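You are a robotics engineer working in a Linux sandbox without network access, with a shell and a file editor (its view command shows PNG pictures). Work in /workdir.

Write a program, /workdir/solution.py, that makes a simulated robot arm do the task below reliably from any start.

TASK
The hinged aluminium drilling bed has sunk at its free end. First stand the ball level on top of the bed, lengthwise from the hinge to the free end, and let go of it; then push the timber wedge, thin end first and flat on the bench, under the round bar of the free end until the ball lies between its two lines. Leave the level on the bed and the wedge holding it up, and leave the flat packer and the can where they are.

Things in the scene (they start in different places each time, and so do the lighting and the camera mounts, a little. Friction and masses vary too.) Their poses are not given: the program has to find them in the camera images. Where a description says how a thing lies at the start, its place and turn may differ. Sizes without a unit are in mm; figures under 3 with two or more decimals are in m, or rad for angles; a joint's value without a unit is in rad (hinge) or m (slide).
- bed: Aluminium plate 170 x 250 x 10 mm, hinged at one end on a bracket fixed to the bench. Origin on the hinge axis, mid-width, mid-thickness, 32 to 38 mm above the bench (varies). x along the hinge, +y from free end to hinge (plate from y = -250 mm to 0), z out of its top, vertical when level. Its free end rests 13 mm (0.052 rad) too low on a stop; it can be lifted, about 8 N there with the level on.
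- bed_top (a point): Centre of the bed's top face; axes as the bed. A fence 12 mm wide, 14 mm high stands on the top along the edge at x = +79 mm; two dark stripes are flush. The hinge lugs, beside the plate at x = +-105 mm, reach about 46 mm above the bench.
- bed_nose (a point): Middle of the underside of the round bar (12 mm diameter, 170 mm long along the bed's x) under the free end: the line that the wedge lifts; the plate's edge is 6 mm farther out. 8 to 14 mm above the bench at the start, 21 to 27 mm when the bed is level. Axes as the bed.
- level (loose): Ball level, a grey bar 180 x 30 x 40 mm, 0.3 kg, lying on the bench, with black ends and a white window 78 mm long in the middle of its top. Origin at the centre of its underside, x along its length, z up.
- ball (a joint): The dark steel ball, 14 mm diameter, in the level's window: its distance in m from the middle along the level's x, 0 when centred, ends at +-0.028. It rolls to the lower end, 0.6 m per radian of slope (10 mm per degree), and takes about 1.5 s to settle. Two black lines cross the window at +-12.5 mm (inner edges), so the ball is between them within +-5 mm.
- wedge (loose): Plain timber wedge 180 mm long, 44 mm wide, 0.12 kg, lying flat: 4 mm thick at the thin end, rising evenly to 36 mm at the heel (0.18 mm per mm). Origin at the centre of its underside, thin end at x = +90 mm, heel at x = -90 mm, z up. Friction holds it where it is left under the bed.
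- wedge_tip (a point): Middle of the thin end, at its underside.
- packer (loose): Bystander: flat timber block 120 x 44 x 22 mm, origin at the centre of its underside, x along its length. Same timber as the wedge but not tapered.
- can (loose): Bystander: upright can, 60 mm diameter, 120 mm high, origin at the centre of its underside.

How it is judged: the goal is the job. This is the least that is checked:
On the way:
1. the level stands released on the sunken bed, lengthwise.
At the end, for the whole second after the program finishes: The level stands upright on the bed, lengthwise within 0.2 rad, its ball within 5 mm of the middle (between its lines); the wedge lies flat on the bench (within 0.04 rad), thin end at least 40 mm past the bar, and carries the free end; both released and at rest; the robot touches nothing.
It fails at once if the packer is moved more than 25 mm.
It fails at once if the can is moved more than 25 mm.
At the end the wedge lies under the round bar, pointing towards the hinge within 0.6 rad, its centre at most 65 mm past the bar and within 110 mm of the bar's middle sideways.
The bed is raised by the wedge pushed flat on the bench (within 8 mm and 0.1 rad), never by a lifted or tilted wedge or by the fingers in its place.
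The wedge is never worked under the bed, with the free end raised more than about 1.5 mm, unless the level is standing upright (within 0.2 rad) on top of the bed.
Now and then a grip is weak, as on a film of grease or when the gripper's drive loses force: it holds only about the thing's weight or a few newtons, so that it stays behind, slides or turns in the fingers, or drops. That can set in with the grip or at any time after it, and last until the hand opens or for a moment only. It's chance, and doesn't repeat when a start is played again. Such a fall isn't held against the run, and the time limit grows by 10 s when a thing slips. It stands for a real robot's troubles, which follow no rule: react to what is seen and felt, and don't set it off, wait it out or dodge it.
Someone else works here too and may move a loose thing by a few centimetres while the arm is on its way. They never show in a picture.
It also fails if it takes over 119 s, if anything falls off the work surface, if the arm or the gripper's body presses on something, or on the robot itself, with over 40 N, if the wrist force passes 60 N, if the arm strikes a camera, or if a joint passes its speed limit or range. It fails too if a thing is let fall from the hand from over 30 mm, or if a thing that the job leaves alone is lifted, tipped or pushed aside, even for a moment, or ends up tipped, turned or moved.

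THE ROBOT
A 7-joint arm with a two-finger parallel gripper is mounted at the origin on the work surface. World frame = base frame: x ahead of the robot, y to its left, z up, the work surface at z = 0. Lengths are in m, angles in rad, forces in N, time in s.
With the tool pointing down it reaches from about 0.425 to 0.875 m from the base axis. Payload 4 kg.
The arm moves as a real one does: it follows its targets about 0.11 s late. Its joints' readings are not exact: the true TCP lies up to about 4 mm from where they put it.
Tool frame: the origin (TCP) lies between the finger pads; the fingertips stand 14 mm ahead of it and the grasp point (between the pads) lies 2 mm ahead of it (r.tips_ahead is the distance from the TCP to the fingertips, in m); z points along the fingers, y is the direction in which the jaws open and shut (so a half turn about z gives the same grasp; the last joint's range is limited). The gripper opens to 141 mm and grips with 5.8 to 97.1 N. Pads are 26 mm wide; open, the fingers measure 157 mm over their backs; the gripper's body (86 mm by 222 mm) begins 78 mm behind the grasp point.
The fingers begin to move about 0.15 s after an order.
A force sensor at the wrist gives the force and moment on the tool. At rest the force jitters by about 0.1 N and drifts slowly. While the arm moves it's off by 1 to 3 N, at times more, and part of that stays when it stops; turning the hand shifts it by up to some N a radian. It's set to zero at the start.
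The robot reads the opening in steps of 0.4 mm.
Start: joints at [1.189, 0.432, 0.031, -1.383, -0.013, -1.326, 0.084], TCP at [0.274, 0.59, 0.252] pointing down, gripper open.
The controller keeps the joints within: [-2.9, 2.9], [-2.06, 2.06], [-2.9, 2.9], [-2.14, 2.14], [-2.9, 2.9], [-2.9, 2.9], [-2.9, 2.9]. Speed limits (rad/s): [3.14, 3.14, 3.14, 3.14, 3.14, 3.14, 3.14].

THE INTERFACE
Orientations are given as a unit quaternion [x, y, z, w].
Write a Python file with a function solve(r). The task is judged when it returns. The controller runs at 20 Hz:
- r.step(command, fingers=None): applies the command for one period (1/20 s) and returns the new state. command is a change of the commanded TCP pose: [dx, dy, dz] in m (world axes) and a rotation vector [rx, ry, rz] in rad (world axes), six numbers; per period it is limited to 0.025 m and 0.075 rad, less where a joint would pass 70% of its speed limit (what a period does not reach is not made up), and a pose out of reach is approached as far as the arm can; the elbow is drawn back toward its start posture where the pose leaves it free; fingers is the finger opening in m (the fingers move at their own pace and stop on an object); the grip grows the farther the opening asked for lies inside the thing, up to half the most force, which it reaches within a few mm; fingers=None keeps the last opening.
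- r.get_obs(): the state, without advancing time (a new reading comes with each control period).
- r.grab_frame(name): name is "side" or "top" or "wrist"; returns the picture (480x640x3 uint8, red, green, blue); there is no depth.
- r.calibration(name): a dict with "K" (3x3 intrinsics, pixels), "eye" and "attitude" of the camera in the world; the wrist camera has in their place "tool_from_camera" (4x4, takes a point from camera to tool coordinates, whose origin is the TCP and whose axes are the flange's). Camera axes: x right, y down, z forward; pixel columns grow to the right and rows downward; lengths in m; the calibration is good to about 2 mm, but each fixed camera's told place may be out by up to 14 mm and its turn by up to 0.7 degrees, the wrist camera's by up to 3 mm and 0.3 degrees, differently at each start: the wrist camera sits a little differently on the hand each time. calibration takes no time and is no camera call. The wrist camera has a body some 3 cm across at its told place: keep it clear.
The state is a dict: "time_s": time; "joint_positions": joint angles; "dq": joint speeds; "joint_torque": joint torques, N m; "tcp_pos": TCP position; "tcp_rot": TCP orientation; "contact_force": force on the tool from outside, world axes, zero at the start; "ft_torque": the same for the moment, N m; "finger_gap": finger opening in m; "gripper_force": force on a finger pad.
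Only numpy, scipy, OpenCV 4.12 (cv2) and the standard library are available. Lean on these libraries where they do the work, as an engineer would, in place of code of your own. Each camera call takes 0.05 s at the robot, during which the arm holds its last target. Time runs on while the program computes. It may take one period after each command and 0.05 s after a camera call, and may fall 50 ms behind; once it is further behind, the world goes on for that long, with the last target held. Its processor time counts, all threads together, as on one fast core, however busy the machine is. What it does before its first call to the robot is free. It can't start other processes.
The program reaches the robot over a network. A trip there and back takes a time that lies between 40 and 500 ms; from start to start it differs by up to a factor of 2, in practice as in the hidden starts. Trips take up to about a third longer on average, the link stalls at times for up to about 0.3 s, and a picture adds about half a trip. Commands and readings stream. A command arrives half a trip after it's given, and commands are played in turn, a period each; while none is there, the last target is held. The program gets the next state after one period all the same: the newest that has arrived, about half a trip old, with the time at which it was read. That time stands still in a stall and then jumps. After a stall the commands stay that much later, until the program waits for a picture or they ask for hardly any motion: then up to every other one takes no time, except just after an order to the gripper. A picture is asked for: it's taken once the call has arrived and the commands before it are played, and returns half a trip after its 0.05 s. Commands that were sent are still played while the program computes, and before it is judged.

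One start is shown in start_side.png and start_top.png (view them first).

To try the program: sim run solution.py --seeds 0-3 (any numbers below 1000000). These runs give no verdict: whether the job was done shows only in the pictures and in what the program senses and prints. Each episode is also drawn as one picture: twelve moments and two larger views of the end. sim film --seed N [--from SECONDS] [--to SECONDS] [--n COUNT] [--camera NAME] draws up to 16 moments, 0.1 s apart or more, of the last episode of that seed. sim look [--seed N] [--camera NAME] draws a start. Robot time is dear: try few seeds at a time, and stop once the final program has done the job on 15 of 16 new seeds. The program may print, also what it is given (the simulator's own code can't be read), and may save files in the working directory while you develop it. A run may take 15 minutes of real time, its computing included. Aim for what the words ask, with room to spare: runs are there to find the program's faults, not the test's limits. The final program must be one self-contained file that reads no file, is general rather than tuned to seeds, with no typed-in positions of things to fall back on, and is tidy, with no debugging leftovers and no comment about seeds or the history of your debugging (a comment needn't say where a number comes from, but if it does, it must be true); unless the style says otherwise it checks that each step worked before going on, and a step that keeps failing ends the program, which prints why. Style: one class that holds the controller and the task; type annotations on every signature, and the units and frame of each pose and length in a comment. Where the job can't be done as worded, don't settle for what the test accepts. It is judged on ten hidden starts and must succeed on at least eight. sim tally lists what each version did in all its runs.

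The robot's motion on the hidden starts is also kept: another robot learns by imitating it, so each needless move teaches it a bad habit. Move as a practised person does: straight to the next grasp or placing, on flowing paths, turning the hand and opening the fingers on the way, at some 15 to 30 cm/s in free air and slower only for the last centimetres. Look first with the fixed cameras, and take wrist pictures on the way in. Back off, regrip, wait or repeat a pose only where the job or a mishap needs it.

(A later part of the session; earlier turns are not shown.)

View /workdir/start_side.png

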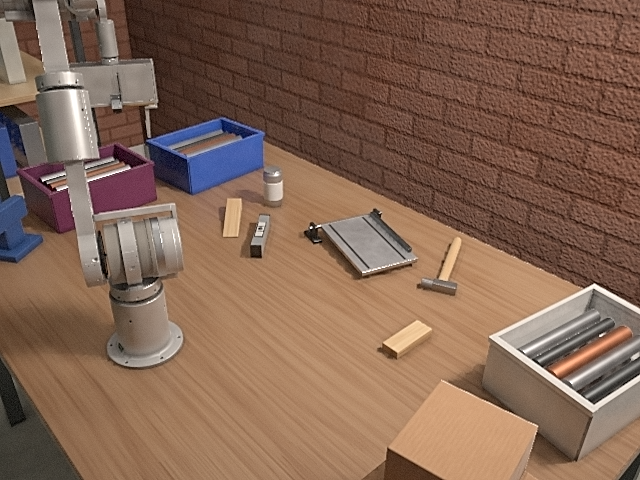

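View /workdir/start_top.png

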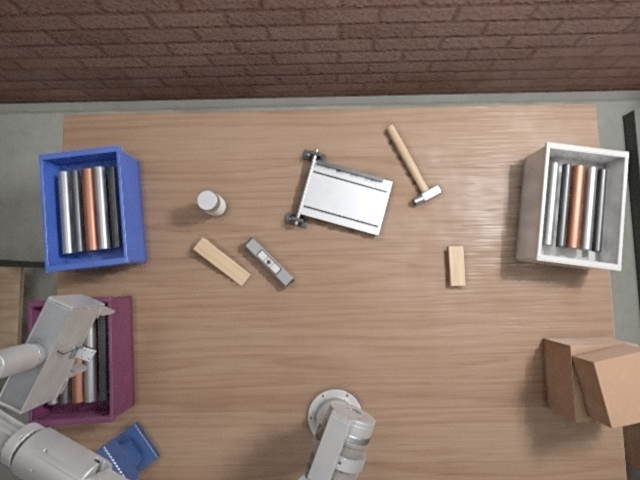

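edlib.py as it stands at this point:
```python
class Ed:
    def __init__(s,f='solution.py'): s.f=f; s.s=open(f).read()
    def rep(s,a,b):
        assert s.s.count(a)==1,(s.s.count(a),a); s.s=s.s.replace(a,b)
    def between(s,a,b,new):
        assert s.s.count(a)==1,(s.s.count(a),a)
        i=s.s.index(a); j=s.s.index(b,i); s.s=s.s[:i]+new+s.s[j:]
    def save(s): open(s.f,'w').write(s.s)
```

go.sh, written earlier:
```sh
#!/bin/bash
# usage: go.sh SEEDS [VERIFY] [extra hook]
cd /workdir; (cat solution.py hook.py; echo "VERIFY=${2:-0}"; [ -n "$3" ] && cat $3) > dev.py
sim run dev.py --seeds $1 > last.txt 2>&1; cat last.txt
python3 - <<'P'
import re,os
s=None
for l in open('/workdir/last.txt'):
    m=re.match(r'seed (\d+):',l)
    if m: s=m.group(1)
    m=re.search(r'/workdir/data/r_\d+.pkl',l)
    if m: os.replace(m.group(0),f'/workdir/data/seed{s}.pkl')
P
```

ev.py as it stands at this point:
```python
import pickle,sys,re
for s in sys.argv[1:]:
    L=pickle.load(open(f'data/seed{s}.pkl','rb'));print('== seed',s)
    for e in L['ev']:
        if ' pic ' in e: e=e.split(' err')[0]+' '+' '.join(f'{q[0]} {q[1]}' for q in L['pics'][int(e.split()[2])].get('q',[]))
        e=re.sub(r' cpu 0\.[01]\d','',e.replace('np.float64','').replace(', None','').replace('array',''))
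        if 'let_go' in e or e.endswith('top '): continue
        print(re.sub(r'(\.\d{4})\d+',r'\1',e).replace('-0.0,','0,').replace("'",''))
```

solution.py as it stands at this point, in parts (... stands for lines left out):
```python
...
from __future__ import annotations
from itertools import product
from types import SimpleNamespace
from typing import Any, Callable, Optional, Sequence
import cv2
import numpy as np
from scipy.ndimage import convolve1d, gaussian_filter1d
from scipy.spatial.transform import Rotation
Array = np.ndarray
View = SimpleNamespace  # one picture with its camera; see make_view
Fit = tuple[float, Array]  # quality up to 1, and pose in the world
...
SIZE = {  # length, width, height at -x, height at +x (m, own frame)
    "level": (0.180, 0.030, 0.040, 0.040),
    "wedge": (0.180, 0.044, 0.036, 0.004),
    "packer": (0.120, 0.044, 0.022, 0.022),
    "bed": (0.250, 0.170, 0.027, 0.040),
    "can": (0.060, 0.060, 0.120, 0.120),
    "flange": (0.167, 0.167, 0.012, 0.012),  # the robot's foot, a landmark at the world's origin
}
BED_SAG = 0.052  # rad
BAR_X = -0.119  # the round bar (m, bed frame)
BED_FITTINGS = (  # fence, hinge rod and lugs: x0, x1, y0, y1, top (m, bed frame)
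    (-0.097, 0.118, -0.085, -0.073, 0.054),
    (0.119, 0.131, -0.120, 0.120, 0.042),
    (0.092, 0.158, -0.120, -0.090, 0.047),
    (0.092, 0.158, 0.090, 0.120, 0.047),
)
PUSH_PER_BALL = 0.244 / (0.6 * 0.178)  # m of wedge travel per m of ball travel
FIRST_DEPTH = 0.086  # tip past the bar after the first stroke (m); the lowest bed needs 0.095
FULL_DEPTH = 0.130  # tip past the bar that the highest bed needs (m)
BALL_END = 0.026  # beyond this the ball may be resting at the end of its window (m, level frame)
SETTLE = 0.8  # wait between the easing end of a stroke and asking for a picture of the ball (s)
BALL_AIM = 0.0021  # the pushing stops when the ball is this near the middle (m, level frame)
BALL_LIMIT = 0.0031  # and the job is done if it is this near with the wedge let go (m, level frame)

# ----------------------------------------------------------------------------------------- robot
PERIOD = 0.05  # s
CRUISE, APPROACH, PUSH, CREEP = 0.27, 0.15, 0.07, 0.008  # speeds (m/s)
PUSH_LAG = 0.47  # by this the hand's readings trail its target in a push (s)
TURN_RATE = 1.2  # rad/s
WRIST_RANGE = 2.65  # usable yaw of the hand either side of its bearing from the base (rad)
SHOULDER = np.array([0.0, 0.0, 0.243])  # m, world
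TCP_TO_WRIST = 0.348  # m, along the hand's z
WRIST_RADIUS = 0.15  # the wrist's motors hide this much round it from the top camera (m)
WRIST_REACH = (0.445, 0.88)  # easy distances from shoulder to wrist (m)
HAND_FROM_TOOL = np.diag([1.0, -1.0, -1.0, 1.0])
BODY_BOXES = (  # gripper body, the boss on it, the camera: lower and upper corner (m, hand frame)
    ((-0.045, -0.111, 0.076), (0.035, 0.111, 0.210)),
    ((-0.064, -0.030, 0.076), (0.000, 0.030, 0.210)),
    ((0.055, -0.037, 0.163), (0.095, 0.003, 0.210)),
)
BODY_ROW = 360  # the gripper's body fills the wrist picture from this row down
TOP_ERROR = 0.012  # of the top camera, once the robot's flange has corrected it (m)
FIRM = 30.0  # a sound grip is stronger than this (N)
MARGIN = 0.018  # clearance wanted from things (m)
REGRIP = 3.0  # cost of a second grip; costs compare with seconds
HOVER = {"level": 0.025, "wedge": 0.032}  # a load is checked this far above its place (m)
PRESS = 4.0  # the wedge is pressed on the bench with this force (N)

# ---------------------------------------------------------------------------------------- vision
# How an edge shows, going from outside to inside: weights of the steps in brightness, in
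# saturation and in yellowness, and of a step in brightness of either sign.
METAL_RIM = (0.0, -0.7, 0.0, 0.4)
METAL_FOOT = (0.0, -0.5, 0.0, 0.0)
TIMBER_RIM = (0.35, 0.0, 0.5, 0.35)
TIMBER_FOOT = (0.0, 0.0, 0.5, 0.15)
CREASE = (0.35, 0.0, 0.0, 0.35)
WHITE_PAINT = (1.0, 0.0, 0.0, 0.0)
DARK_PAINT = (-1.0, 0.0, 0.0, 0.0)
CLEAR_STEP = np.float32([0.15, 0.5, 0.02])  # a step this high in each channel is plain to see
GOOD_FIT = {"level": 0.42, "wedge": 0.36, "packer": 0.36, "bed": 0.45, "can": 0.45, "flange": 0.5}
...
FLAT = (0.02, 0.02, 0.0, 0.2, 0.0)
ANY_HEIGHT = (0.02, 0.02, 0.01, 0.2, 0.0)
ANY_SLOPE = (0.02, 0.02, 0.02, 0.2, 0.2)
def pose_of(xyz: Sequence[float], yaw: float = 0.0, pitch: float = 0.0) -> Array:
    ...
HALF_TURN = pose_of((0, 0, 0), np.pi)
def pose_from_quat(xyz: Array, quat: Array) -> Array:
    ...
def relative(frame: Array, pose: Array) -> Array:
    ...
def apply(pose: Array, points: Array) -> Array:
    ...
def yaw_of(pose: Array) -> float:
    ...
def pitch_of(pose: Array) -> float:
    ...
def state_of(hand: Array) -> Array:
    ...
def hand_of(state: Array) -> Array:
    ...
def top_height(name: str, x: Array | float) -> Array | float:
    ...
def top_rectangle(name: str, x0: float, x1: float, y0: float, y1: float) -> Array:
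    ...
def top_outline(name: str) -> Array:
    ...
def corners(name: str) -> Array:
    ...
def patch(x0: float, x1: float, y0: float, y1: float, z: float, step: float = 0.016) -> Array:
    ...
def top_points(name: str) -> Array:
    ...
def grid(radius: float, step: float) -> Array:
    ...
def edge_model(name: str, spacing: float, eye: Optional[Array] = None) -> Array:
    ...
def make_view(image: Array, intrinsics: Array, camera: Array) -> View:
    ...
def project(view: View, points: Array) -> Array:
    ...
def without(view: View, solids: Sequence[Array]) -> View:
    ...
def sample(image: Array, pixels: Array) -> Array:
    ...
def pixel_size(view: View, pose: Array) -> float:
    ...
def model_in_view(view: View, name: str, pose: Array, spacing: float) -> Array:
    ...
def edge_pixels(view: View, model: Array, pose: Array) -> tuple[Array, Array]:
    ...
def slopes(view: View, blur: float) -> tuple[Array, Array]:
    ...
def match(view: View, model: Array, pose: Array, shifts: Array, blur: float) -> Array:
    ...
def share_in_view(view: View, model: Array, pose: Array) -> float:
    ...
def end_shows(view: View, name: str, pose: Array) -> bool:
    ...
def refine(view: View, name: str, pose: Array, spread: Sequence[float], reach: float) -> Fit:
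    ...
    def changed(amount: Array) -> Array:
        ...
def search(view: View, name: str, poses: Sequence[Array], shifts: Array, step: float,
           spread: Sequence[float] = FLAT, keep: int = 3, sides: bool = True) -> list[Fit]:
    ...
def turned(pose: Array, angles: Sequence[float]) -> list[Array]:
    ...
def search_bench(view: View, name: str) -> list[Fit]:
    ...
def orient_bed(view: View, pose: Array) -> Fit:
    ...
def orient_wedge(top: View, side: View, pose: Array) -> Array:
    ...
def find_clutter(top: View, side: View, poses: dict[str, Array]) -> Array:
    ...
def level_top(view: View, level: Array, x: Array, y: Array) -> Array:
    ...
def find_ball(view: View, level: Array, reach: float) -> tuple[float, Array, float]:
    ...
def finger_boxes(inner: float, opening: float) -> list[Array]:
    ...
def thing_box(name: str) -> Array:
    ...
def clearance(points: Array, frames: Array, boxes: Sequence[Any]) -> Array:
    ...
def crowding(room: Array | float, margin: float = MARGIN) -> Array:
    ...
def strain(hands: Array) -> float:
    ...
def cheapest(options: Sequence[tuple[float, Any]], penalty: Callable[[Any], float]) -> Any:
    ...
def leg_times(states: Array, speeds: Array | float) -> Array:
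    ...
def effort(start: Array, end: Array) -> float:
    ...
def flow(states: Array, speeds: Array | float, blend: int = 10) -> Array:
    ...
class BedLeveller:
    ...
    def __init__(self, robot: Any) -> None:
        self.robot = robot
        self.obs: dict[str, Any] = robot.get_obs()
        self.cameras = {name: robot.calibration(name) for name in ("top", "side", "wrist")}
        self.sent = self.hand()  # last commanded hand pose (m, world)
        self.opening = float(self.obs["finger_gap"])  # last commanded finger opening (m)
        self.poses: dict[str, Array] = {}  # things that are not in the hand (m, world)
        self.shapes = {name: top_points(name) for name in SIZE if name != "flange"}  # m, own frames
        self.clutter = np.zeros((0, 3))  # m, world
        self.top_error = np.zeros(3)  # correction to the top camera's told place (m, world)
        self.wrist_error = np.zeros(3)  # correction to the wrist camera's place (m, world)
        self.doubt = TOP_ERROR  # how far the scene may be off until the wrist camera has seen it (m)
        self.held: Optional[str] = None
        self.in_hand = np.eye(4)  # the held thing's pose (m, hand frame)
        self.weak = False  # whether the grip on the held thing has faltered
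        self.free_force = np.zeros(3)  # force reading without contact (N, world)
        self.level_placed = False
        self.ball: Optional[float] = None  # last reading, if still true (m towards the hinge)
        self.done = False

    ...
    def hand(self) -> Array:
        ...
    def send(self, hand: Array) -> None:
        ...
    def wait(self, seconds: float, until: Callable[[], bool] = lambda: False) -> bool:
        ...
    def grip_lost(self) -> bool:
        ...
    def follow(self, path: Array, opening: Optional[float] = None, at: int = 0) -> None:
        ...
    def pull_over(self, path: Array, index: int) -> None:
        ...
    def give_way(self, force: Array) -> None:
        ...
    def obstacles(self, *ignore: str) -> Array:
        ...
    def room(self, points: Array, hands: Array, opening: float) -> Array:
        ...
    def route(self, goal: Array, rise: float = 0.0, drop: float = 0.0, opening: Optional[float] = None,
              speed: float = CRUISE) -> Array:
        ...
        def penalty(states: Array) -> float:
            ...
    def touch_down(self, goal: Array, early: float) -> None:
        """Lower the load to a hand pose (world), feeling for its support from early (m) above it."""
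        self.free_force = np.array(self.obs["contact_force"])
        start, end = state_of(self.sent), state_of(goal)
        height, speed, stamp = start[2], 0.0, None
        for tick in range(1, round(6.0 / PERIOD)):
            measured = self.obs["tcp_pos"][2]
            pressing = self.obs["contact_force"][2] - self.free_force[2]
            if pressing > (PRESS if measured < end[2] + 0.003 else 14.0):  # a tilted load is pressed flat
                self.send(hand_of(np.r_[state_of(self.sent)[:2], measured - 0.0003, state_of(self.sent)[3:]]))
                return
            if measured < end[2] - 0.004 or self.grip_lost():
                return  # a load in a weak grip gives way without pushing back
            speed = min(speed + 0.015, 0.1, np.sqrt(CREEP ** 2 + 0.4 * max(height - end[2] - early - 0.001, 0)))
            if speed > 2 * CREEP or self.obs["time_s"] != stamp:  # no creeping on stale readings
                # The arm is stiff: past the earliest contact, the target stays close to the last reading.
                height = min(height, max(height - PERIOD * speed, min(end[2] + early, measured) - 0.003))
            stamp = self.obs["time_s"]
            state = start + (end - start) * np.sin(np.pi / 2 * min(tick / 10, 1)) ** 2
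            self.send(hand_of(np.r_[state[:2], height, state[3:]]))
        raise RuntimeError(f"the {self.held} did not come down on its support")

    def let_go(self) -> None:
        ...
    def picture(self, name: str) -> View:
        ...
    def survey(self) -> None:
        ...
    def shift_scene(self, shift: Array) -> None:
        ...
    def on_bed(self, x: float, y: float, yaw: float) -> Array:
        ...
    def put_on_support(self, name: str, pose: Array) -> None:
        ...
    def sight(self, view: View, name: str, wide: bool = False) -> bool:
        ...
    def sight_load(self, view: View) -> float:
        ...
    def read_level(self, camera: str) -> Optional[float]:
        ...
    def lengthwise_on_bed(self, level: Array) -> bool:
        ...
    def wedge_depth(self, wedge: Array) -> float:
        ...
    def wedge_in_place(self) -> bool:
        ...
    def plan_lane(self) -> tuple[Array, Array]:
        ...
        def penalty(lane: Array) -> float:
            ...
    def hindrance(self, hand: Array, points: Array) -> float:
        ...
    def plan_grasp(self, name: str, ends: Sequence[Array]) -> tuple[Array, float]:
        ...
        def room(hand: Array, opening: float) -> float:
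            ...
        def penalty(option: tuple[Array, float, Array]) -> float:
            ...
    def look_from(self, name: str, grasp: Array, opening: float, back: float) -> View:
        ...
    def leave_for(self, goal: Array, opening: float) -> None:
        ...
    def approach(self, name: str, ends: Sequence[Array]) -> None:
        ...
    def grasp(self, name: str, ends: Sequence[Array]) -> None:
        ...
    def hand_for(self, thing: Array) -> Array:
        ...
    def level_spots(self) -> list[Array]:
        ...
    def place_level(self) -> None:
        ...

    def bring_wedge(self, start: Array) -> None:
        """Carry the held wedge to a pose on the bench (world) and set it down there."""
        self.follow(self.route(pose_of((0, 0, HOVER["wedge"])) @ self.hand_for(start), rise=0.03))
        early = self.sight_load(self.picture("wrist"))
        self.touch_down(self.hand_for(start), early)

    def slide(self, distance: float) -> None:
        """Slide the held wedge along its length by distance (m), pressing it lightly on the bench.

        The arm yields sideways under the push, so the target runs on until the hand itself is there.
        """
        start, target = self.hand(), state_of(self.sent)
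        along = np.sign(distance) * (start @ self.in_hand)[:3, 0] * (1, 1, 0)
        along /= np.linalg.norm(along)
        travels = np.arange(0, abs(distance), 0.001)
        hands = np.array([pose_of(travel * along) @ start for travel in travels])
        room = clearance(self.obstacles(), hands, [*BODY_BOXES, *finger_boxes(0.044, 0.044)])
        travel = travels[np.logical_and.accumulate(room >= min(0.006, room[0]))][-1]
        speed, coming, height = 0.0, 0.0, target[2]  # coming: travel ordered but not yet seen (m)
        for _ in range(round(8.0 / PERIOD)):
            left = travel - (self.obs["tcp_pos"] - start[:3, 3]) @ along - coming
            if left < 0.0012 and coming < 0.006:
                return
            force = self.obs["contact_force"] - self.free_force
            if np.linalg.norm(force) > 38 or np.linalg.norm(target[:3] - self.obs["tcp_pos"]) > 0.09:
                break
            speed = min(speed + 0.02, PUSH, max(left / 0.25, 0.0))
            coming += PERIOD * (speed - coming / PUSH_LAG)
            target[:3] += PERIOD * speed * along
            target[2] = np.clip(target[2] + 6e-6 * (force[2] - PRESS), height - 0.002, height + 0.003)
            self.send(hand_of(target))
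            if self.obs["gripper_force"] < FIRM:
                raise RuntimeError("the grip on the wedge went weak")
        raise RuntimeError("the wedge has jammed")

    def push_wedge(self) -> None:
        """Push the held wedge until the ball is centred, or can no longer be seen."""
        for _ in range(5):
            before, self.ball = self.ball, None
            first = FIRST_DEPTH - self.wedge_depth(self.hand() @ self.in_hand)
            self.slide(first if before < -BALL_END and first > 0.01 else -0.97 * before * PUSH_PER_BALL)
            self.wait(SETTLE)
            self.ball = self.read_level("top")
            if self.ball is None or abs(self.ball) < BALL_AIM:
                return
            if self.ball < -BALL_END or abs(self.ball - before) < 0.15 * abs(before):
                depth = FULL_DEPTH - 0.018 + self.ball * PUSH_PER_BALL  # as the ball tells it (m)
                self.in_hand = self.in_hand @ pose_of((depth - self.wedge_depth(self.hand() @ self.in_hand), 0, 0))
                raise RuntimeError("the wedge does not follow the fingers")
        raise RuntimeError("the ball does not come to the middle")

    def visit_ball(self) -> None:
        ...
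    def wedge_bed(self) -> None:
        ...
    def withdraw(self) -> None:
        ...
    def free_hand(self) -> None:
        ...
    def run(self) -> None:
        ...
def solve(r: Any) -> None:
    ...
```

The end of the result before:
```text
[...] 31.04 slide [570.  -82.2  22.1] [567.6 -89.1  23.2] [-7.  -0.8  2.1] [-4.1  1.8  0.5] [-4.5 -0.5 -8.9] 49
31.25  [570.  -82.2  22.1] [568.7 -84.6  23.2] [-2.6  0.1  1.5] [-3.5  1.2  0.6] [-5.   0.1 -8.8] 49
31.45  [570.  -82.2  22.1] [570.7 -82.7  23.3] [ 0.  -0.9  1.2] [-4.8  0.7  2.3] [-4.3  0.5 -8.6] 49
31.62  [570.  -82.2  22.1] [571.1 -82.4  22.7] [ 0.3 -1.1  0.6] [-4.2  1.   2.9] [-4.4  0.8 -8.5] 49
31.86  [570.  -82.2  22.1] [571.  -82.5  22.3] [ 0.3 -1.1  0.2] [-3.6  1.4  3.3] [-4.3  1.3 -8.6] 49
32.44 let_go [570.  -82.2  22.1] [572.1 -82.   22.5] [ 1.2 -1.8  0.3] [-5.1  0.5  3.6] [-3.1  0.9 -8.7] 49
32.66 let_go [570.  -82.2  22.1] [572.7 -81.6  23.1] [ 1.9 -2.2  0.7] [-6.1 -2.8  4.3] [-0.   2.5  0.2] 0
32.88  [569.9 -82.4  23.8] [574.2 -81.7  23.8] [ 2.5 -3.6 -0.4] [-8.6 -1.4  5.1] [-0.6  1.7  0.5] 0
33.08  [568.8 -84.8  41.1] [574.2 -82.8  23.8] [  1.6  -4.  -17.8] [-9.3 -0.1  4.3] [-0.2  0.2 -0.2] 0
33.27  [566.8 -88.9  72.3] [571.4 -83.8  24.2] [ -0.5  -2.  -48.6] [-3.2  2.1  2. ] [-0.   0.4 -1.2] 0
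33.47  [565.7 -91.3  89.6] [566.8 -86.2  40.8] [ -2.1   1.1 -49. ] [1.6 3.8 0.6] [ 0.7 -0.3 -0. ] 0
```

```bash
cd /workdir; python3 - <<'E'
from edlib import *
e=Ed()
e.between("    def slide(self","    def push_wedge(",'''    def slide(self, distance: float) -> None:
        """Slide the held wedge along its length by distance (m), on the bench, and let all come to rest.

        The arm yields sideways under the push, so the target runs on by as much as the arm gives.
        """
        start, target = self.hand(), state_of(self.sent)
        along = np.sign(distance) * (start @ self.in_hand)[:3, 0] * (1, 1, 0)
        along /= np.linalg.norm(along)
        travels = np.arange(0, abs(distance), 0.001)
        hands = np.array([pose_of(travel * along) @ start for travel in travels])
        room = clearance(self.obstacles(), hands, [*BODY_BOXES, *finger_boxes(0.044, 0.044)])
        travel = travels[np.logical_and.accumulate(room >= min(0.006, room[0]))][-1]
        lead = (target[:3] - start[:3, 3]) @ along
        travel += max((self.give if distance > 0 else 0.004) - lead, 0)
        path = flow(np.array([target, target + np.r_[travel * along, 0, 0]]), PUSH, blend=8)
        height, trail, calm = target[2], [], 0
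        for tick in range(len(path) + round(4.0 / PERIOD)):
            force = self.obs["contact_force"] - self.free_force
            if np.linalg.norm(force) > 42:
                raise RuntimeError("the wedge has jammed")
            if self.obs["gripper_force"] < FIRM:
                raise RuntimeError("the grip on the wedge went weak")
            height += 7e-6 * (force[2] - np.clip(force[2], *PRESS))
            height = np.clip(height, target[2] - 0.003, target[2] + 0.003)
            state = path[min(tick, len(path) - 1)]
            self.send(hand_of(np.r_[state[:2], height, state[3:]]))
            trail = trail[-4:] + [self.obs]
            speed = (np.linalg.norm(trail[-1]["tcp_pos"] - trail[0]["tcp_pos"]) + 1e-4) / max(trail[-1]["time_s"] - trail[0]["time_s"], 1e-3)
            calm = calm + 1 if tick > len(path) + 4 and speed < 0.008 else 0
            if calm * PERIOD > SETTLE:
                break
        if distance > 0:
            self.give = float((self.sent[:3, 3] - self.obs["tcp_pos"]) @ along)

''')
e.rep("            self.wait(SETTLE)\n","")
e.rep("SETTLE = 0.8  # wait between the easing end of a stroke and asking for a picture of the ball (s)","SETTLE = 0.4  # rest after a stroke's slow end before a picture of the ball is asked for (s)")
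e.rep("PUSH_LAG = 0.47  # by this the hand's readings trail its target in a push (s)\n","")
e.rep("PRESS = 4.0  # the wedge is pressed on the bench with this force (N)","TOUCH = 4.0  # force that tells a load is down (N)\nPRESS = (7.0, 17.0)  # range of the force that keeps the wedge down on the bench (N)")
e.rep("pressing > (PRESS if","pressing > (TOUCH if")
e.rep("        self.free_force = np.zeros(3)","        self.give = 0.008  # how far the hand stays behind its target when it pushes the wedge (m)\n        self.free_force = np.zeros(3)")
e.rep('''            if self.ball < -BALL_END or abs(self.ball - before) < 0.15 * abs(before):''','''            short = FIRST_DEPTH - self.wedge_depth(self.hand() @ self.in_hand) > 0.01
            if not short and (self.ball < -BALL_END or abs(self.ball - before) < 0.15 * abs(before)):''')
e.save()
E
./go.sh 0,8,10,12,13,25 1 | grep -v -e drawn -e pkl;  python3 ev.py 0 8 10 12 13 25| grep -e == -e slide -e read_level; cat > t11.py <<'E'
import pickle,numpy as np,sys
from solution import *
rows=[]
for s in sys.argv[1:]:
    L=pickle.load(open(f'data/seed{s}.pkl','rb'));S=L['steps'];i=[k for k,l in enumerate(S) if l['phase']=='slide'];S=S[i[0]:i[-1]+22]
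    t=np.array([l['time_s'] for l in S]);t-=t[0];im=np.full((240,700,3),255,np.uint8)
    P=np.array([l['tcp_pos'] for l in S]);C=np.array([l['cmd'][:3] for l in S]);F=np.array([l['contact_force'] for l in S]);cv2.line(im,(0,180),(700,180),(200,200,200))
    for y,c in((np.linalg.norm(P-P[0],axis=1)*1000,(0,0,0)),(np.linalg.norm(C-P[0],axis=1)*1000,(150,150,150)),((P[:,2]-P[0,2])*2e4,(0,160,0)),((C[:,2]-P[0,2])*2e4,(255,0,0)),(F[:,2]*5,(0,0,255))): cv2.polylines(im,[np.c_[t*70,180-y].astype(int)],False,c)
    cv2.putText(im,f'{s} maxlift {1000*(P[:-22,2]-P[0,2]).max():.1f} Fz {F[:-22,2].min():.0f}..{F[:,2].max():.0f}',(5,230),0,.6,(0,0,0));rows.append(im)
if len(rows)%2: rows.append(rows[0]*0)
cv2.imwrite('m.png',np.vstack([np.hstack(rows[i:i+2]) for i in range(0,len(rows),2)]))
E
python3 t11.py 0 8 10 12 13 25
```

View /workdir/m.png

```text
seed 0: ran (32.25 s, 1.08 s of it while the program computed)
  peaks (forces smoothed over 0.04 s; joint_speed as a share of its limit): {'wrist_N': 17.3, 'joint_speed': 0.49}
  printed:
    Done after 29.1 s: the ball lies between its lines.
    wrist check of ball, mm: 0.5
seed 8: ran (30.66 s, 0.71 s of it while the program computed)
  peaks (forces smoothed over 0.04 s; joint_speed as a share of its limit): {'wrist_N': 19.31, 'joint_speed': 0.37}; upsets: ['level was moved 16 mm at 2.9 s']
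  printed:
    Done after 27.5 s: the ball lies between its lines.
    wrist check of ball, mm: -1.5
seed 10: ran (44.23 s, 0.99 s of it while the program computed)
  peaks (forces smoothed over 0.04 s; joint_speed as a share of its limit): {'wrist_N': 20.94, 'joint_speed': 0.61}
  printed:
    24.2 s, wedge_bed: the grip on the wedge went weak
    31.1 s, wedge_bed: the wedge does not follow the fingers
    Done after 41.2 s: the ball lies between its lines.
    wrist check of ball, mm: -1.0
seed 12: ran (33.03 s, 1.02 s of it while the program computed)
  peaks (forces smoothed over 0.04 s; joint_speed as a share of its limit): {'wrist_N': 22.34, 'joint_speed': 0.48}
  printed:
    Done after 29.8 s: the ball lies between its lines.
    wrist check of ball, mm: -1.25
seed 13: ran (33.52 s, 0.59 s of it while the program computed)
  peaks (forces smoothed over 0.04 s; joint_speed as a share of its limit): {'wrist_N': 27.02, 'joint_speed': 0.33}; upsets: ['level was moved 32 mm at 2.6 s']
  printed:
    Done after 30.4 s: the ball lies between its lines.
    wrist check of ball, mm: 0.25
seed 25: ran (35.57 s, 0.71 s of it while the program computed)
  peaks (forces smoothed over 0.04 s; joint_speed as a share of its limit): {'wrist_N': 22.83, 'joint_speed': 0.24}
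  printed:
    Done after 32.1 s: the ball lies between its lines.
    wrist check of ball, mm: -0.75
6 run
== seed 0
 13.06 read_level (-28.75) cpu 0.20
 24.30 slide (108.1, depth, 75.5, ([ -2.9, -10. ,  13.7]))
 24.82 read_level (-12.5) cpu 0.28
 26.58 slide (27.7, depth, 101.7, ([ -3.3, -10.2,  14.2]))
 26.92 read_level (-0.25)
 29.07 read_level (-0.25) cpu 0.22
 30.81 read_level (0.5) cpu 0.23
== seed 8
 13.88 read_level (-27.75)
 23.09 slide (107.3, depth, 81.9, ([ 0.3, -5.9,  4.9]))
 23.61 read_level (-8.0) cpu 0.26
 25.18 slide (17.7, depth, 98.7, ([-1.6, -6.7,  6.6]))
 25.56 read_level (-1.25)
 27.54 read_level (-2.0)
 29.09 read_level (-1.5) cpu 0.58
== seed 10
 14.10 read_level (-28.0)
 26.27 read_level (-28.0) cpu 0.46
 30.73 slide (84.5, depth, 82.9, ([-3.5, -7.1, 11.8]))
 31.12 read_level (-27.0)
 36.78 slide (28.3, depth, 83.6, ([-2.9, -7.8,  9.9]))
 37.20 read_level (-14.75)
 38.88 slide (32.7, depth, 114.7, ([-3.1, -7.9, 10.4]))
 39.27 read_level (-1.5)
 41.22 read_level (-1.5)
 42.76 read_level (-1.0) cpu 0.25
== seed 12
 14.12 read_level (-27.25)
 24.98 slide (107.8, depth, 80.6, ([-4.5, -8.2, 12.7]))
 25.48 read_level (-9.0) cpu 0.25
 27.06 slide (19.9, depth, 99.6, ([-3.9, -8.1,  9.4]))
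 27.60 read_level (-1.25)
 29.77 read_level (-2.5) cpu 0.25
 31.42 read_level (-1.25) cpu 0.27
== seed 13
 14.33 read_level (-28.5) cpu 0.36
 25.07 slide (107.1, depth, 79.5, ([-2.4, -7.9, 10.1]))
 25.77 read_level (-19.5)
 27.69 slide (43.2, depth, 121.1, ([-2.5, -8.5, 13.2]))
 28.12 read_level (-0.25)
 30.39 read_level (0.25)
 31.98 read_level (0.25) cpu 0.25
== seed 25
 14.73 read_level (-27.75)
 27.57 slide (109.9, depth, 88.1, ([-3.2, -7.4,  9.2]))
 27.99 read_level (-10.75)
 29.62 slide (23.8, depth, 111.1, ([-3.3, -7.2,  9.7]))
 30.04 read_level (-0.5)
 32.09 read_level (-0.5)
 34.08 read_level (-0.75) cpu 0.23
```

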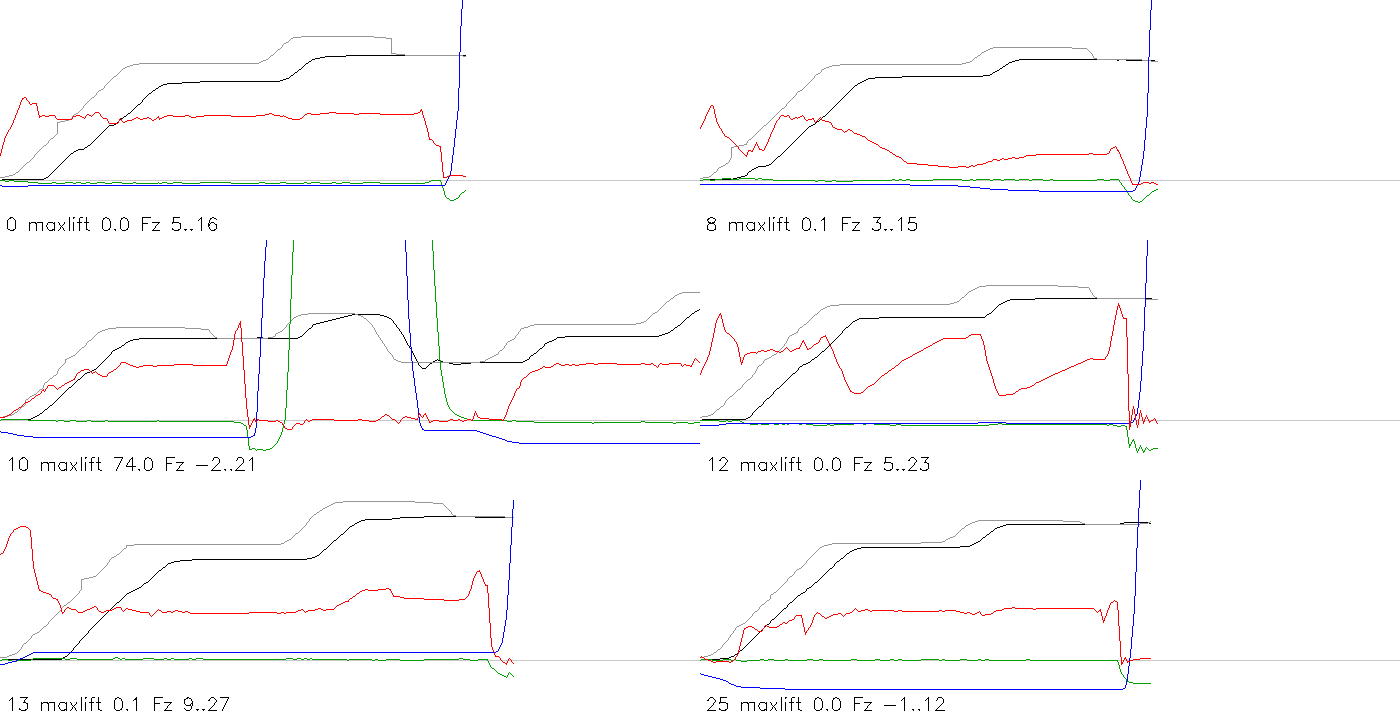

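```bash
cd /workdir && wc -l solution.py && sed -n 1,480p solution.py
```

```bash
cd /workdir && sed -n 481,1000p solution.py
```

```bash
cd /workdir && cat go.sh hook.py edlib.py ev.py; python3 ev.py 10; sim tally
```

```text
1168 solution.py
"""Stand the ball level on the sunken drilling bed, then wedge the bed up until the ball is centred.

Things are found by fitting their edges to the pictures: first in the fixed cameras, then from the
wrist on the way in. Grasps, routes and the wedge's lane are chosen for clearance. The wedge is
pushed in two strokes: one that is short for any bed height, and one that the ball dictates.

Units are m, rad, N and s. The world frame is the robot's base frame, with the bench at z = 0.
A pose is a 4x4 matrix, parent from child. The hand frame is the tool frame turned half a turn
about x, so that its z points from the TCP up to the wrist. A hand state is the array
(x, y, z, yaw, pitch) of the hand frame in the world.
"""
from __future__ import annotations

from itertools import product
from types import SimpleNamespace
from typing import Any, Callable, Optional, Sequence

import cv2
import numpy as np
from scipy.ndimage import convolve1d, gaussian_filter1d
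from scipy.spatial.transform import Rotation

Array = np.ndarray
View = SimpleNamespace  # one picture with its camera; see make_view
Fit = tuple[float, Array]  # quality up to 1, and pose in the world

# ---------------------------------------------------------------------------------------- things
# A thing's frame has its origin at the centre of its underside, x along its length and z up.
# The bed's frame is horizontal, with x towards the hinge; its origin is under the plate's centre,
# on the bench when the hinge height is in the middle of its range.
SIZE = {  # length, width, height at -x, height at +x (m, own frame)
    "level": (0.180, 0.030, 0.040, 0.040),
    "wedge": (0.180, 0.044, 0.036, 0.004),
    "packer": (0.120, 0.044, 0.022, 0.022),
    "bed": (0.250, 0.170, 0.027, 0.040),
    "can": (0.060, 0.060, 0.120, 0.120),
    "flange": (0.167, 0.167, 0.012, 0.012),  # the robot's foot, a landmark at the world's origin
}
BED_SAG = 0.052  # rad
BAR_X = -0.119  # the round bar (m, bed frame)
BED_FITTINGS = (  # fence, hinge rod and lugs: x0, x1, y0, y1, top (m, bed frame)
    (-0.097, 0.118, -0.085, -0.073, 0.054),
    (0.119, 0.131, -0.120, 0.120, 0.042),
    (0.092, 0.158, -0.120, -0.090, 0.047),
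    (0.092, 0.158, 0.090, 0.120, 0.047),
)
PUSH_PER_BALL = 0.244 / (0.6 * 0.178)  # m of wedge travel per m of ball travel
FIRST_DEPTH = 0.086  # tip past the bar after the first stroke (m); the lowest bed needs 0.095
FULL_DEPTH = 0.130  # tip past the bar that the highest bed needs (m)
BALL_END = 0.026  # beyond this the ball may be resting at the end of its window (m, level frame)
SETTLE = 0.4  # rest after a stroke's slow end before a picture of the ball is asked for (s)
BALL_AIM = 0.0021  # the pushing stops when the ball is this near the middle (m, level frame)
BALL_LIMIT = 0.0031  # and the job is done if it is this near with the wedge let go (m, level frame)

# ----------------------------------------------------------------------------------------- robot
PERIOD = 0.05  # s
CRUISE, APPROACH, PUSH, CREEP = 0.27, 0.15, 0.07, 0.008  # speeds (m/s)
TURN_RATE = 1.2  # rad/s
WRIST_RANGE = 2.65  # usable yaw of the hand either side of its bearing from the base (rad)
SHOULDER = np.array([0.0, 0.0, 0.243])  # m, world
TCP_TO_WRIST = 0.348  # m, along the hand's z
WRIST_RADIUS = 0.15  # the wrist's motors hide this much round it from the top camera (m)
WRIST_REACH = (0.445, 0.88)  # easy distances from shoulder to wrist (m)
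HAND_FROM_TOOL = np.diag([1.0, -1.0, -1.0, 1.0])
BODY_BOXES = (  # gripper body, the boss on it, the camera: lower and upper corner (m, hand frame)
    ((-0.045, -0.111, 0.076), (0.035, 0.111, 0.210)),
    ((-0.064, -0.030, 0.076), (0.000, 0.030, 0.210)),
    ((0.055, -0.037, 0.163), (0.095, 0.003, 0.210)),
)
BODY_ROW = 360  # the gripper's body fills the wrist picture from this row down
TOP_ERROR = 0.012  # of the top camera, once the robot's flange has corrected it (m)
FIRM = 30.0  # a sound grip is stronger than this (N)
MARGIN = 0.018  # clearance wanted from things (m)
REGRIP = 3.0  # cost of a second grip; costs compare with seconds
HOVER = {"level": 0.025, "wedge": 0.032}  # a load is checked this far above its place (m)
TOUCH = 4.0  # force that tells a load is down (N)
PRESS = (7.0, 17.0)  # range of the force that keeps the wedge down on the bench (N)

# ---------------------------------------------------------------------------------------- vision
# How an edge shows, going from outside to inside: weights of the steps in brightness, in
# saturation and in yellowness, and of a step in brightness of either sign.
METAL_RIM = (0.0, -0.7, 0.0, 0.4)
METAL_FOOT = (0.0, -0.5, 0.0, 0.0)
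TIMBER_RIM = (0.35, 0.0, 0.5, 0.35)
TIMBER_FOOT = (0.0, 0.0, 0.5, 0.15)
CREASE = (0.35, 0.0, 0.0, 0.35)
WHITE_PAINT = (1.0, 0.0, 0.0, 0.0)
DARK_PAINT = (-1.0, 0.0, 0.0, 0.0)
CLEAR_STEP = np.float32([0.15, 0.5, 0.02])  # a step this high in each channel is plain to see
GOOD_FIT = {"level": 0.42, "wedge": 0.36, "packer": 0.36, "bed": 0.45, "can": 0.45, "flange": 0.5}

# How far a fit may stray: x, y, z (m), yaw, pitch (rad), in the thing's frame; 0 holds it fixed.
FLAT = (0.02, 0.02, 0.0, 0.2, 0.0)
ANY_HEIGHT = (0.02, 0.02, 0.01, 0.2, 0.0)
ANY_SLOPE = (0.02, 0.02, 0.02, 0.2, 0.2)


def pose_of(xyz: Sequence[float], yaw: float = 0.0, pitch: float = 0.0) -> Array:
    """Pose from a position (m) and turns about z, then the new y (rad), in the parent frame."""
    cy, sy, cp, sp = np.cos(yaw), np.sin(yaw), np.cos(pitch), np.sin(pitch)
    return np.array([[cy * cp, -sy, cy * sp, xyz[0]], [sy * cp, cy, sy * sp, xyz[1]],
                     [-sp, 0.0, cp, xyz[2]], [0.0, 0.0, 0.0, 1.0]])


HALF_TURN = pose_of((0, 0, 0), np.pi)


def pose_from_quat(xyz: Array, quat: Array) -> Array:
    """Pose from a position (m) and a quaternion, in the parent frame."""
    pose = pose_of(xyz)
    pose[:3, :3] = Rotation.from_quat(quat).as_matrix()
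    return pose


def relative(frame: Array, pose: Array) -> Array:
    """A pose in another's frame (m); both are given in the same parent frame."""
    return np.linalg.inv(frame) @ pose


def apply(pose: Array, points: Array) -> Array:
    """Points (m) from a pose's own frame to its parent frame."""
    return points @ pose[:3, :3].T + pose[:3, 3]


def yaw_of(pose: Array) -> float:
    """Heading (rad) of a pose's x axis in its parent frame."""
    return float(np.arctan2(pose[1, 0], pose[0, 0]))


def pitch_of(pose: Array) -> float:
    """Dip (rad) of a pose's x axis in its parent frame."""
    return float(-np.arcsin(pose[2, 0]))


def state_of(hand: Array) -> Array:
    """Hand state of a hand pose (world), its yaw within half a turn of the bearing from the base."""
    bearing = np.arctan2(hand[1, 3], hand[0, 3])
    yaw = bearing + (yaw_of(hand) - bearing + np.pi) % (2 * np.pi) - np.pi
    return np.array([*hand[:3, 3], yaw, pitch_of(hand)])


def hand_of(state: Array) -> Array:
    """Hand pose (world) of a hand state."""
    return pose_of(state[:3], state[3], state[4])


def top_height(name: str, x: Array | float) -> Array | float:
    """Height (m) of a thing's top at x (m), in its own frame."""
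    length, _, rear, front = SIZE[name]
    return rear + (front - rear) * (x / length + 0.5)


def top_rectangle(name: str, x0: float, x1: float, y0: float, y1: float) -> Array:
    """Corners, anticlockwise, of a rectangle on a thing's top (m, own frame)."""
    return np.array([(x, y, top_height(name, x)) for x, y in ((x0, y0), (x1, y0), (x1, y1), (x0, y1))])


def top_outline(name: str) -> Array:
    """Corners, anticlockwise, of a thing's top (m, own frame)."""
    length, width, height, _ = SIZE[name]
    if name in ("can", "flange"):
        turn = np.linspace(0, 2 * np.pi, 20, endpoint=False)
        return np.c_[width / 2 * np.cos(turn), width / 2 * np.sin(turn), np.full(20, height)]
    return top_rectangle(name, -length / 2, length / 2, -width / 2, width / 2)


def corners(name: str) -> Array:
    """All corners of a thing, from its top down to the bench (m, own frame)."""
    return np.vstack([top_outline(name), top_outline(name) * (1, 1, 0)])


def patch(x0: float, x1: float, y0: float, y1: float, z: float, step: float = 0.016) -> Array:
    """Points at most step apart that cover a horizontal rectangle (m, any frame)."""
    xs, ys = (np.linspace(a, b, int(np.ceil((b - a) / step)) + 1) for a, b in ((x0, x1), (y0, y1)))
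    return np.array(list(product(xs, ys, [z])))


def top_points(name: str) -> Array:
    """Points that stand for a thing as an obstacle: they cover its top (m, own frame)."""
    if name == "can":
        return np.vstack([top_outline(name), top_outline(name)[::3] * (0.5, 0.5, 1)])
    length, width, _, _ = SIZE[name]
    points = patch(-length / 2, length / 2, -width / 2, width / 2, 0.0)
    points[:, 2] = top_height(name, points[:, 0])
    return np.vstack([points] + [patch(*part) for part in BED_FITTINGS if name == "bed"])


def grid(radius: float, step: float) -> Array:
    """Horizontal shifts (m, world) on a grid that fills a disc."""
    ticks = step * np.arange(-int(radius / step), int(radius / step) + 1)
    x, y = np.meshgrid(ticks, ticks)
    return np.stack([x, y, 0 * x], axis=-1)[np.hypot(x, y) <= radius]


def edge_model(name: str, spacing: float, eye: Optional[Array] = None) -> Array:
    """Samples, spacing (m) apart, of the edges seen from eye (m, own frame; None: from above).

    Each row: point (m) and direction in the thing's frame, inside to the left, then four weights.
    """
    rim, foot = (TIMBER_RIM, TIMBER_FOOT) if name in ("wedge", "packer") else (METAL_RIM, METAL_FOOT)
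    edges = []
    top = top_outline(name)
    if name == "can":
        top[:, :2] *= 0.9  # its lid is narrower than its body
    elif name == "bed":
        top[1:3] += (0.005, 0, -0.003)  # the hinge rod shows beyond the plate
    for a, b in zip(top, np.roll(top, -1, axis=0)):
        side_shows = eye is not None and (b[0] - a[0]) * (eye[1] - a[1]) < (b[1] - a[1]) * (eye[0] - a[0])
        if side_shows and name in ("level", "wedge", "packer"):
            edges += [(a, b, CREASE), (a * (1, 1, 0), b * (1, 1, 0), foot)]
        else:
            edges.append((a, b, rim))
    if name == "bed":
        edges = edges[1:]  # the fence hides that side
    elif name == "flange":
        edges = edges[-2:] + edges[:6]  # the shoulder hides the rest
    paint = []
    if name == "level":
        paint = [((-0.039, 0.039, -0.0102, 0.0102), WHITE_PAINT)]
        if eye is not None and np.linalg.norm(eye) < 0.4:  # from near by the window's frame shows
            paint.append(((-0.043, 0.043, -0.0125, 0.0125), DARK_PAINT))
        body = top_rectangle(name, -0.0855, 0.0855, -0.013, 0.013)  # between the black ends
        edges += [(body[1], body[2], WHITE_PAINT), (body[3], body[0], WHITE_PAINT)]
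    elif name == "bed":
        paint = [((-0.1175, 0.1175, y - 0.0034, y + 0.0034), DARK_PAINT) for y in (-0.050, 0.060)]
    for bounds, look in paint:
        mark = top_rectangle(name, *bounds)
        edges += [(a, b, look) for a, b in zip(mark, np.roll(mark, -1, axis=0))]
    rows = []
    for a, b, look in edges:
        length = np.linalg.norm(b - a)
        count = int(np.ceil(length / spacing)) + (2 if 0.015 < length < 0.05 else 0)  # ends count extra
        shares = (np.arange(count)[:, None] + 0.5) / count
        rows.append(np.hstack([a + shares * (b - a), np.tile((*((b - a) / length), *look), (count, 1))]))
    return np.vstack(rows)


def make_view(image: Array, intrinsics: Array, camera: Array) -> View:
    """A picture as brightness, saturation and yellowness; camera is its pose in the world (m).

    The wooden bench has saturation 1 and yellowness 0; metal is unsaturated, timber is yellower.
    """
    red, green, blue = cv2.split(cv2.GaussianBlur(image.astype(np.float32) + 4, (0, 0), 0.6))
    total = red + green + blue
    saturation = (red - blue) / (red + blue)
    r, g, b, s = (channel[::6, ::6] for channel in (red, green, blue, saturation))
    wood = (s > 0.1) & (g > b) & (g < r)
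    hue = np.median((g - b)[wood] / (r - b)[wood])
    channels = cv2.merge([np.log(total), np.clip(saturation / np.median(s[wood]), 0, 1.1),
                          3 * (green - blue - hue * (red - blue)) / total])
    return View(channels=channels, seen=np.ones(image.shape[:2], np.float32), eye=camera[:3, 3],
                projection=intrinsics @ np.linalg.inv(camera)[:3], focal=intrinsics[0, 0], slopes={})


def project(view: View, points: Array) -> Array:
    """Pixels of points (m, world)."""
    rays = points @ view.projection[:, :3].T + view.projection[:, 3]
    return rays[..., :2] / rays[..., 2:]


def without(view: View, solids: Sequence[Array]) -> View:
    """The view with convex solids, each given by its corners (m, world), blanked out."""
    seen = view.seen.copy()
    for solid in solids:
        hull = cv2.convexHull(project(view, solid).round().astype(np.int32))
        cv2.fillConvexPoly(seen, hull, 0)
        cv2.polylines(seen, [hull], True, 0, 7)
    return View(**{**vars(view), "seen": seen, "slopes": {}})


def sample(image: Array, pixels: Array) -> Array:
    """An image's values at a 2-D array of pixels; zero outside it."""
    return cv2.remap(image, pixels.astype(np.float32), None, cv2.INTER_LINEAR)


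def pixel_size(view: View, pose: Array) -> float:
    """Length (m) that one pixel covers at a pose (world)."""
    return float(np.linalg.norm(view.eye - pose[:3, 3]) / view.focal)


def model_in_view(view: View, name: str, pose: Array, spacing: float) -> Array:
    """The edge model of a thing at pose (world) for this camera; spacing in m."""
    return edge_model(name, spacing, apply(np.linalg.inv(pose), view.eye))


def edge_pixels(view: View, model: Array, pose: Array) -> tuple[Array, Array]:
    """Pixels of a model's samples at pose (world), and their inward normals in the picture."""
    pixels = project(view, apply(pose, model[:, :3]))
    along = project(view, apply(pose, model[:, :3] + 0.001 * model[:, 3:6])) - pixels
    along /= np.linalg.norm(along, axis=1, keepdims=True)
    return pixels, along[:, ::-1] * (1, -1)


def slopes(view: View, blur: float) -> tuple[Array, Array]:
    """The channels' gradients along columns and rows, squashed to below 1; blur in pixels."""
    if blur not in view.slopes:
        smooth = cv2.GaussianBlur(view.channels, (0, 0), blur)
        gain = 2.5 * np.hypot(blur, 1.0) / 8  # turns a Sobel response into a step's height
        du, dv = (cv2.Sobel(smooth, -1, *order, scale=gain) for order in ((1, 0), (0, 1)))
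        floor = np.tile(CLEAR_STEP ** 2, (du.shape[1], 1))
        squash = cv2.merge([view.seen] * 3) / np.sqrt(du * du + dv * dv + floor)
        view.slopes[blur] = du * squash, dv * squash
    return view.slopes[blur]


def match(view: View, model: Array, pose: Array, shifts: Array, blur: float) -> Array:
    """Evidence, up to 1, for a model's edges at pose (world) moved by each shift (m, world)."""
    nu, nv = edge_pixels(view, model, pose)[1].T.astype(np.float32)
    lens = view.projection.astype(np.float32)
    base = apply(pose, model[:, :3]).astype(np.float32) @ lens[:, :3].T + lens[:, 3]
    moved = shifts.astype(np.float32) @ lens[:, :3].T
    u, v, depth = (moved[:, k, None] + base[:, k] for k in range(3))
    u, v = u / depth, v / depth
    du, dv = (cv2.remap(slope, u, v, cv2.INTER_NEAREST) for slope in slopes(view, blur))
    weights = (model[:, 6:] / np.abs(model[:, 6:]).sum()).astype(np.float32)
    signed = (du.reshape(len(u), -1) @ (weights[:, :3] * nu[:, None]).ravel()
              + dv.reshape(len(u), -1) @ (weights[:, :3] * nv[:, None]).ravel())
    across, along = du[..., 0] * nu + dv[..., 0] * nv, du[..., 0] * nv - dv[..., 0] * nu
    return signed + (np.abs(across) - np.abs(along)) @ weights[:, 3]


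def share_in_view(view: View, model: Array, pose: Array) -> float:
    """The share of a model's edges that the picture holds at pose (world)."""
    seen = sample(view.seen, edge_pixels(view, model, pose)[0][None])[0]
    return float(np.average(seen, weights=np.abs(model[:, 6:]).sum(axis=1)))


def end_shows(view: View, name: str, pose: Array) -> bool:
    """Whether the picture shows an end of a thing at pose (world), which fixes it lengthwise."""
    model = model_in_view(view, name, pose, 0.005)
    ends = model[np.abs(model[:, 4]) > 0.9]
    return match(view, ends, pose, np.zeros((1, 3)), 1)[0] > 0.25 * max(share_in_view(view, ends, pose), 0.2)


def refine(view: View, name: str, pose: Array, spread: Sequence[float], reach: float) -> Fit:
    """Fit a thing to the edges found within reach (m) of where pose (world) puts them."""
    model = model_in_view(view, name, pose, 0.005)
    change = np.zeros(5)

    def changed(amount: Array) -> Array:
        """The pose (world) after a change given in units of spread."""
        step = amount * spread
        return pose @ pose_of(step[:3], step[3], step[4])

    for span in np.geomspace(max(reach / pixel_size(view, pose), 2.0), 1.5, 4):
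        pixels, normals = edge_pixels(view, model, changed(change))
        offsets = np.arange(-np.ceil(span) - 1.5, np.ceil(span) + 1.6, 0.5)
        probes = pixels[:, None] + offsets[:, None] * normals[:, None]
        profile = sample(view.channels, probes)
        steps = (profile[:, 2:] - profile[:, :-2]) / CLEAR_STEP
        offsets = offsets[1:-1]
        strength = (steps @ model[:, 6:9, None])[..., 0] + np.abs(steps[..., 0]) * model[:, 9:]
        best = 1 + np.argmax((strength * np.exp(-0.5 * (offsets / span) ** 2))[:, 1:-1], axis=1)
        before, peak, after = (strength[np.arange(len(best)), best + k] for k in (-1, 0, 1))
        bend = np.minimum(before - 2 * peak + after, -1e-6)
        found = offsets[best] + np.clip(0.25 * (before - after) / bend, -0.5, 0.5)
        trust = np.clip(peak / 0.4, 0, 1) * (sample(view.seen, probes).min(axis=1) > 0.99)
        nudged = [project(view, apply(changed(change + 0.01 * unit), model[:, :3])) for unit in np.eye(5)]
        jacobian = ((np.array(nudged) - pixels) * normals).sum(axis=2).T / 0.01
        update = np.zeros(5)
        for _ in range(4):  # least squares with Cauchy weights and spread as the prior
            weight = 0.25 * trust / (1 + ((found - jacobian @ update) / (0.4 * span)) ** 2)
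            update = np.linalg.solve(jacobian.T @ (weight[:, None] * jacobian) + np.eye(5),
                                     jacobian.T @ (weight * found) - change)
        change += update
    pose = changed(change)
    evidence = match(view, model, pose, np.zeros((1, 3)), 1)[0]
    return float(evidence / max(share_in_view(view, model, pose), 0.2)), pose


def search(view: View, name: str, poses: Sequence[Array], shifts: Array, step: float,
           spread: Sequence[float] = FLAT, keep: int = 3, sides: bool = True) -> list[Fit]:
    """The best fits, best first, near poses (world) moved by shifts (m, world) step (m) apart."""
    blur = max(round(0.6 * step / pixel_size(view, poses[0])), 1)
    spacing = min(SIZE[name][0] / 8, 4 * step)
    plain = edge_model(name, spacing)
    scores = np.array([match(view, model_in_view(view, name, pose, spacing) if sides else plain,
                             pose, shifts, blur) for pose in poses])
    distance = (shifts ** 2).sum(axis=1)
    scores -= 0.02 * distance / max(distance.max(), 1e-9)  # among equals, the nearest
    axes = np.array([pose[:3, 0] for pose in poses])
    fits = []
    for _ in range(keep):
        turn, shift = np.unravel_index(np.argmax(scores), scores.shape)
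        fits.append(refine(view, name, pose_of(shifts[shift]) @ poses[turn], spread, 1.2 * step))
        near = np.linalg.norm(shifts - shifts[shift], axis=1) < 2.5 * step
        scores[np.ix_(axes @ axes[turn] > 0.9, near)] = -np.inf
    return sorted(fits, key=lambda fit: -fit[0])


def turned(pose: Array, angles: Sequence[float]) -> list[Array]:
    """A pose (world) turned about its own z by each angle (rad)."""
    return [pose @ pose_of((0, 0, 0), angle) for angle in angles]


def search_bench(view: View, name: str) -> list[Fit]:
    """The best fits of a thing anywhere on the bench in front of the robot."""
    step = 0.006 if name == "bed" else 0.008  # m
    spots = grid(0.85, step)  # m, world
    spots = spots[(np.hypot(spots[:, 0], spots[:, 1]) > 0.36) & (spots[:, 0] > 0.22) & (abs(spots[:, 1]) < 0.58)]
    centre = pose_of(spots.mean(axis=0))
    box = int(0.7 * SIZE[name][1] / pixel_size(view, centre))
    saturation = cv2.blur(view.channels[..., 1], (box, box))
    colour = sample(saturation, project(view, spots + (0, 0, top_height(name, 0.0)))[None])[0]
    spots = spots[colour > 0.4 if name in ("wedge", "packer") else colour < (0.15 if name == "bed" else 0.4)]
    if not len(spots):
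        return [(0.0, centre)]
    turns = np.linspace(0, np.pi, {"can": 1, "bed": 36}.get(name, 24), endpoint=False)
    return search(view, name, turned(centre, turns), spots - centre[:3, 3], step, keep=6, sides=False)


def orient_bed(view: View, pose: Array) -> Fit:
    """The bed at pose (world) or turned end for end: the hinge is where the dark lugs are."""
    lugs = np.vstack([patch(0.105, 0.145, y - 0.005, y + 0.005, 0.03, 0.005) for y in (-0.105, 0.105)])
    pose = min(turned(pose, (0, np.pi)),
               key=lambda way: sample(view.channels, project(view, apply(way, lugs))[None])[..., :2].sum())
    return refine(view, "bed", pose, FLAT, 0.008)


def orient_wedge(top: View, side: View, pose: Array) -> Array:
    """The wedge at pose (world) or turned end for end, whichever both fixed cameras show."""
    votes = []
    for way in turned(pose, (0, np.pi)):
        above, way = search(top, "wedge", [way], grid(0.016, 0.003), 0.003, keep=2)[0]
        aside, _ = search(side, "wedge", [way], grid(0.048, 0.004), 0.004, (0.02, 0.02, 0, 0.02, 0))[0]
        votes.append((above + 2 * aside, way))
    return max(votes, key=lambda vote: vote[0])[1]


def find_clutter(top: View, side: View, poses: dict[str, Array]) -> Array:
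    """Points (m, world) on top of whatever else both fixed cameras see standing on the bench."""
    step = 0.006  # m
    x, y = np.meshgrid(np.arange(0.0, 0.9, step), np.arange(-0.9, 0.9, step))
    spots = np.stack([x, y, 0 * x], axis=-1)
    known = [apply(pose, corners(name)) for name, pose in poses.items()]
    known += [apply(poses["bed"], patch(*part, 1.0)) for part in BED_FITTINGS]
    taken = sample(without(top, known).seen, project(top, spots)) > 0.99
    for view, slack in ((top, 1), (side, 25)):  # slack, in pixels, allows for the cameras' errors
        foreign = (view.channels[..., 1] < 0.45) | (view.channels[..., 2] < -0.08)
        foreign = cv2.dilate(foreign.astype(np.float32), np.ones((slack, slack)))
        taken &= sample(foreign, project(view, spots)) > 0.5
    taken = cv2.morphologyEx(taken.astype(np.uint8), cv2.MORPH_OPEN, np.ones((3, 3)))
    _, labels, stats, _ = cv2.connectedComponentsWithStats(taken)
    large = stats[labels, cv2.CC_STAT_AREA] * step ** 2 > 0.015  # m2: bins, not hand tools
    spots[..., 2] = np.where(large, 0.135, 0.04)
    row, column = np.indices(taken.shape)
    rim = (taken > cv2.erode(taken, np.ones((3, 3)))) & ((row + column) % 2 == 0)
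    return spots[rim | ((taken > 0) & (row % 6 == 0) & (column % 6 == 0))]


def level_top(view: View, level: Array, x: Array, y: Array) -> Array:
    """Brightness on a grid x, y (m, own frame) in the top of a level at a pose (world)."""
    cells = np.stack(np.broadcast_arrays(x, y[:, None], 0.0405), axis=-1)
    return np.exp(sample(view.channels[..., 0], project(view, apply(level, cells))))


def find_ball(view: View, level: Array, reach: float) -> tuple[float, Array, float]:
    """Match a drawing of the level's window and +x end within reach (m) of a pose (world).

    The arm may hide the other end. Returns the likeness, up to 1, the level's pose (world) and
    the ball's x (m, level frame).
    """
    cell = 0.0005  # m
    x, y = cell * np.arange(-92, 181), cell * np.arange(-26, 27)  # m, level frame
    along, across = np.meshgrid(np.abs(x), np.abs(y))
    drawing = np.full(along.shape, 0.55, np.float32)
    drawing[(along > 0.085) | (along < 0.043) & (across < 0.0125)] = 0.15  # end and window frame
    drawing[(along < 0.039) & (across < 0.0102) & (np.abs(along - 0.0132) > 0.0009)] = 1.0
    blur = max(0.8 * pixel_size(view, level), 0.0015) / cell
    template = cv2.GaussianBlur(drawing, (0, 0), blur)
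    for stride, span, turn in ((4, reach, 5 * reach), (1, 0.003, 0.03)):  # coarse, then fine (cells, m, rad)
        pad = round(span / (stride * cell))
        wider = [axis[0] + stride * cell * np.arange(-pad, len(axis[::stride]) + pad) for axis in (x, y)]
        fits = []
        for pose in turned(level, np.linspace(-turn, turn, 7 if span > 0.02 else 3)):
            scores = cv2.matchTemplate(level_top(view, pose, *wider), template[::stride, ::stride],
                                       cv2.TM_CCOEFF_NORMED)
            _, likeness, _, peak = cv2.minMaxLoc(scores)
            fits.append((likeness, pose @ pose_of((*(np.array(peak) - pad) * stride * cell, 0))))
        likeness, level = max(fits, key=lambda fit: fit[0])
```

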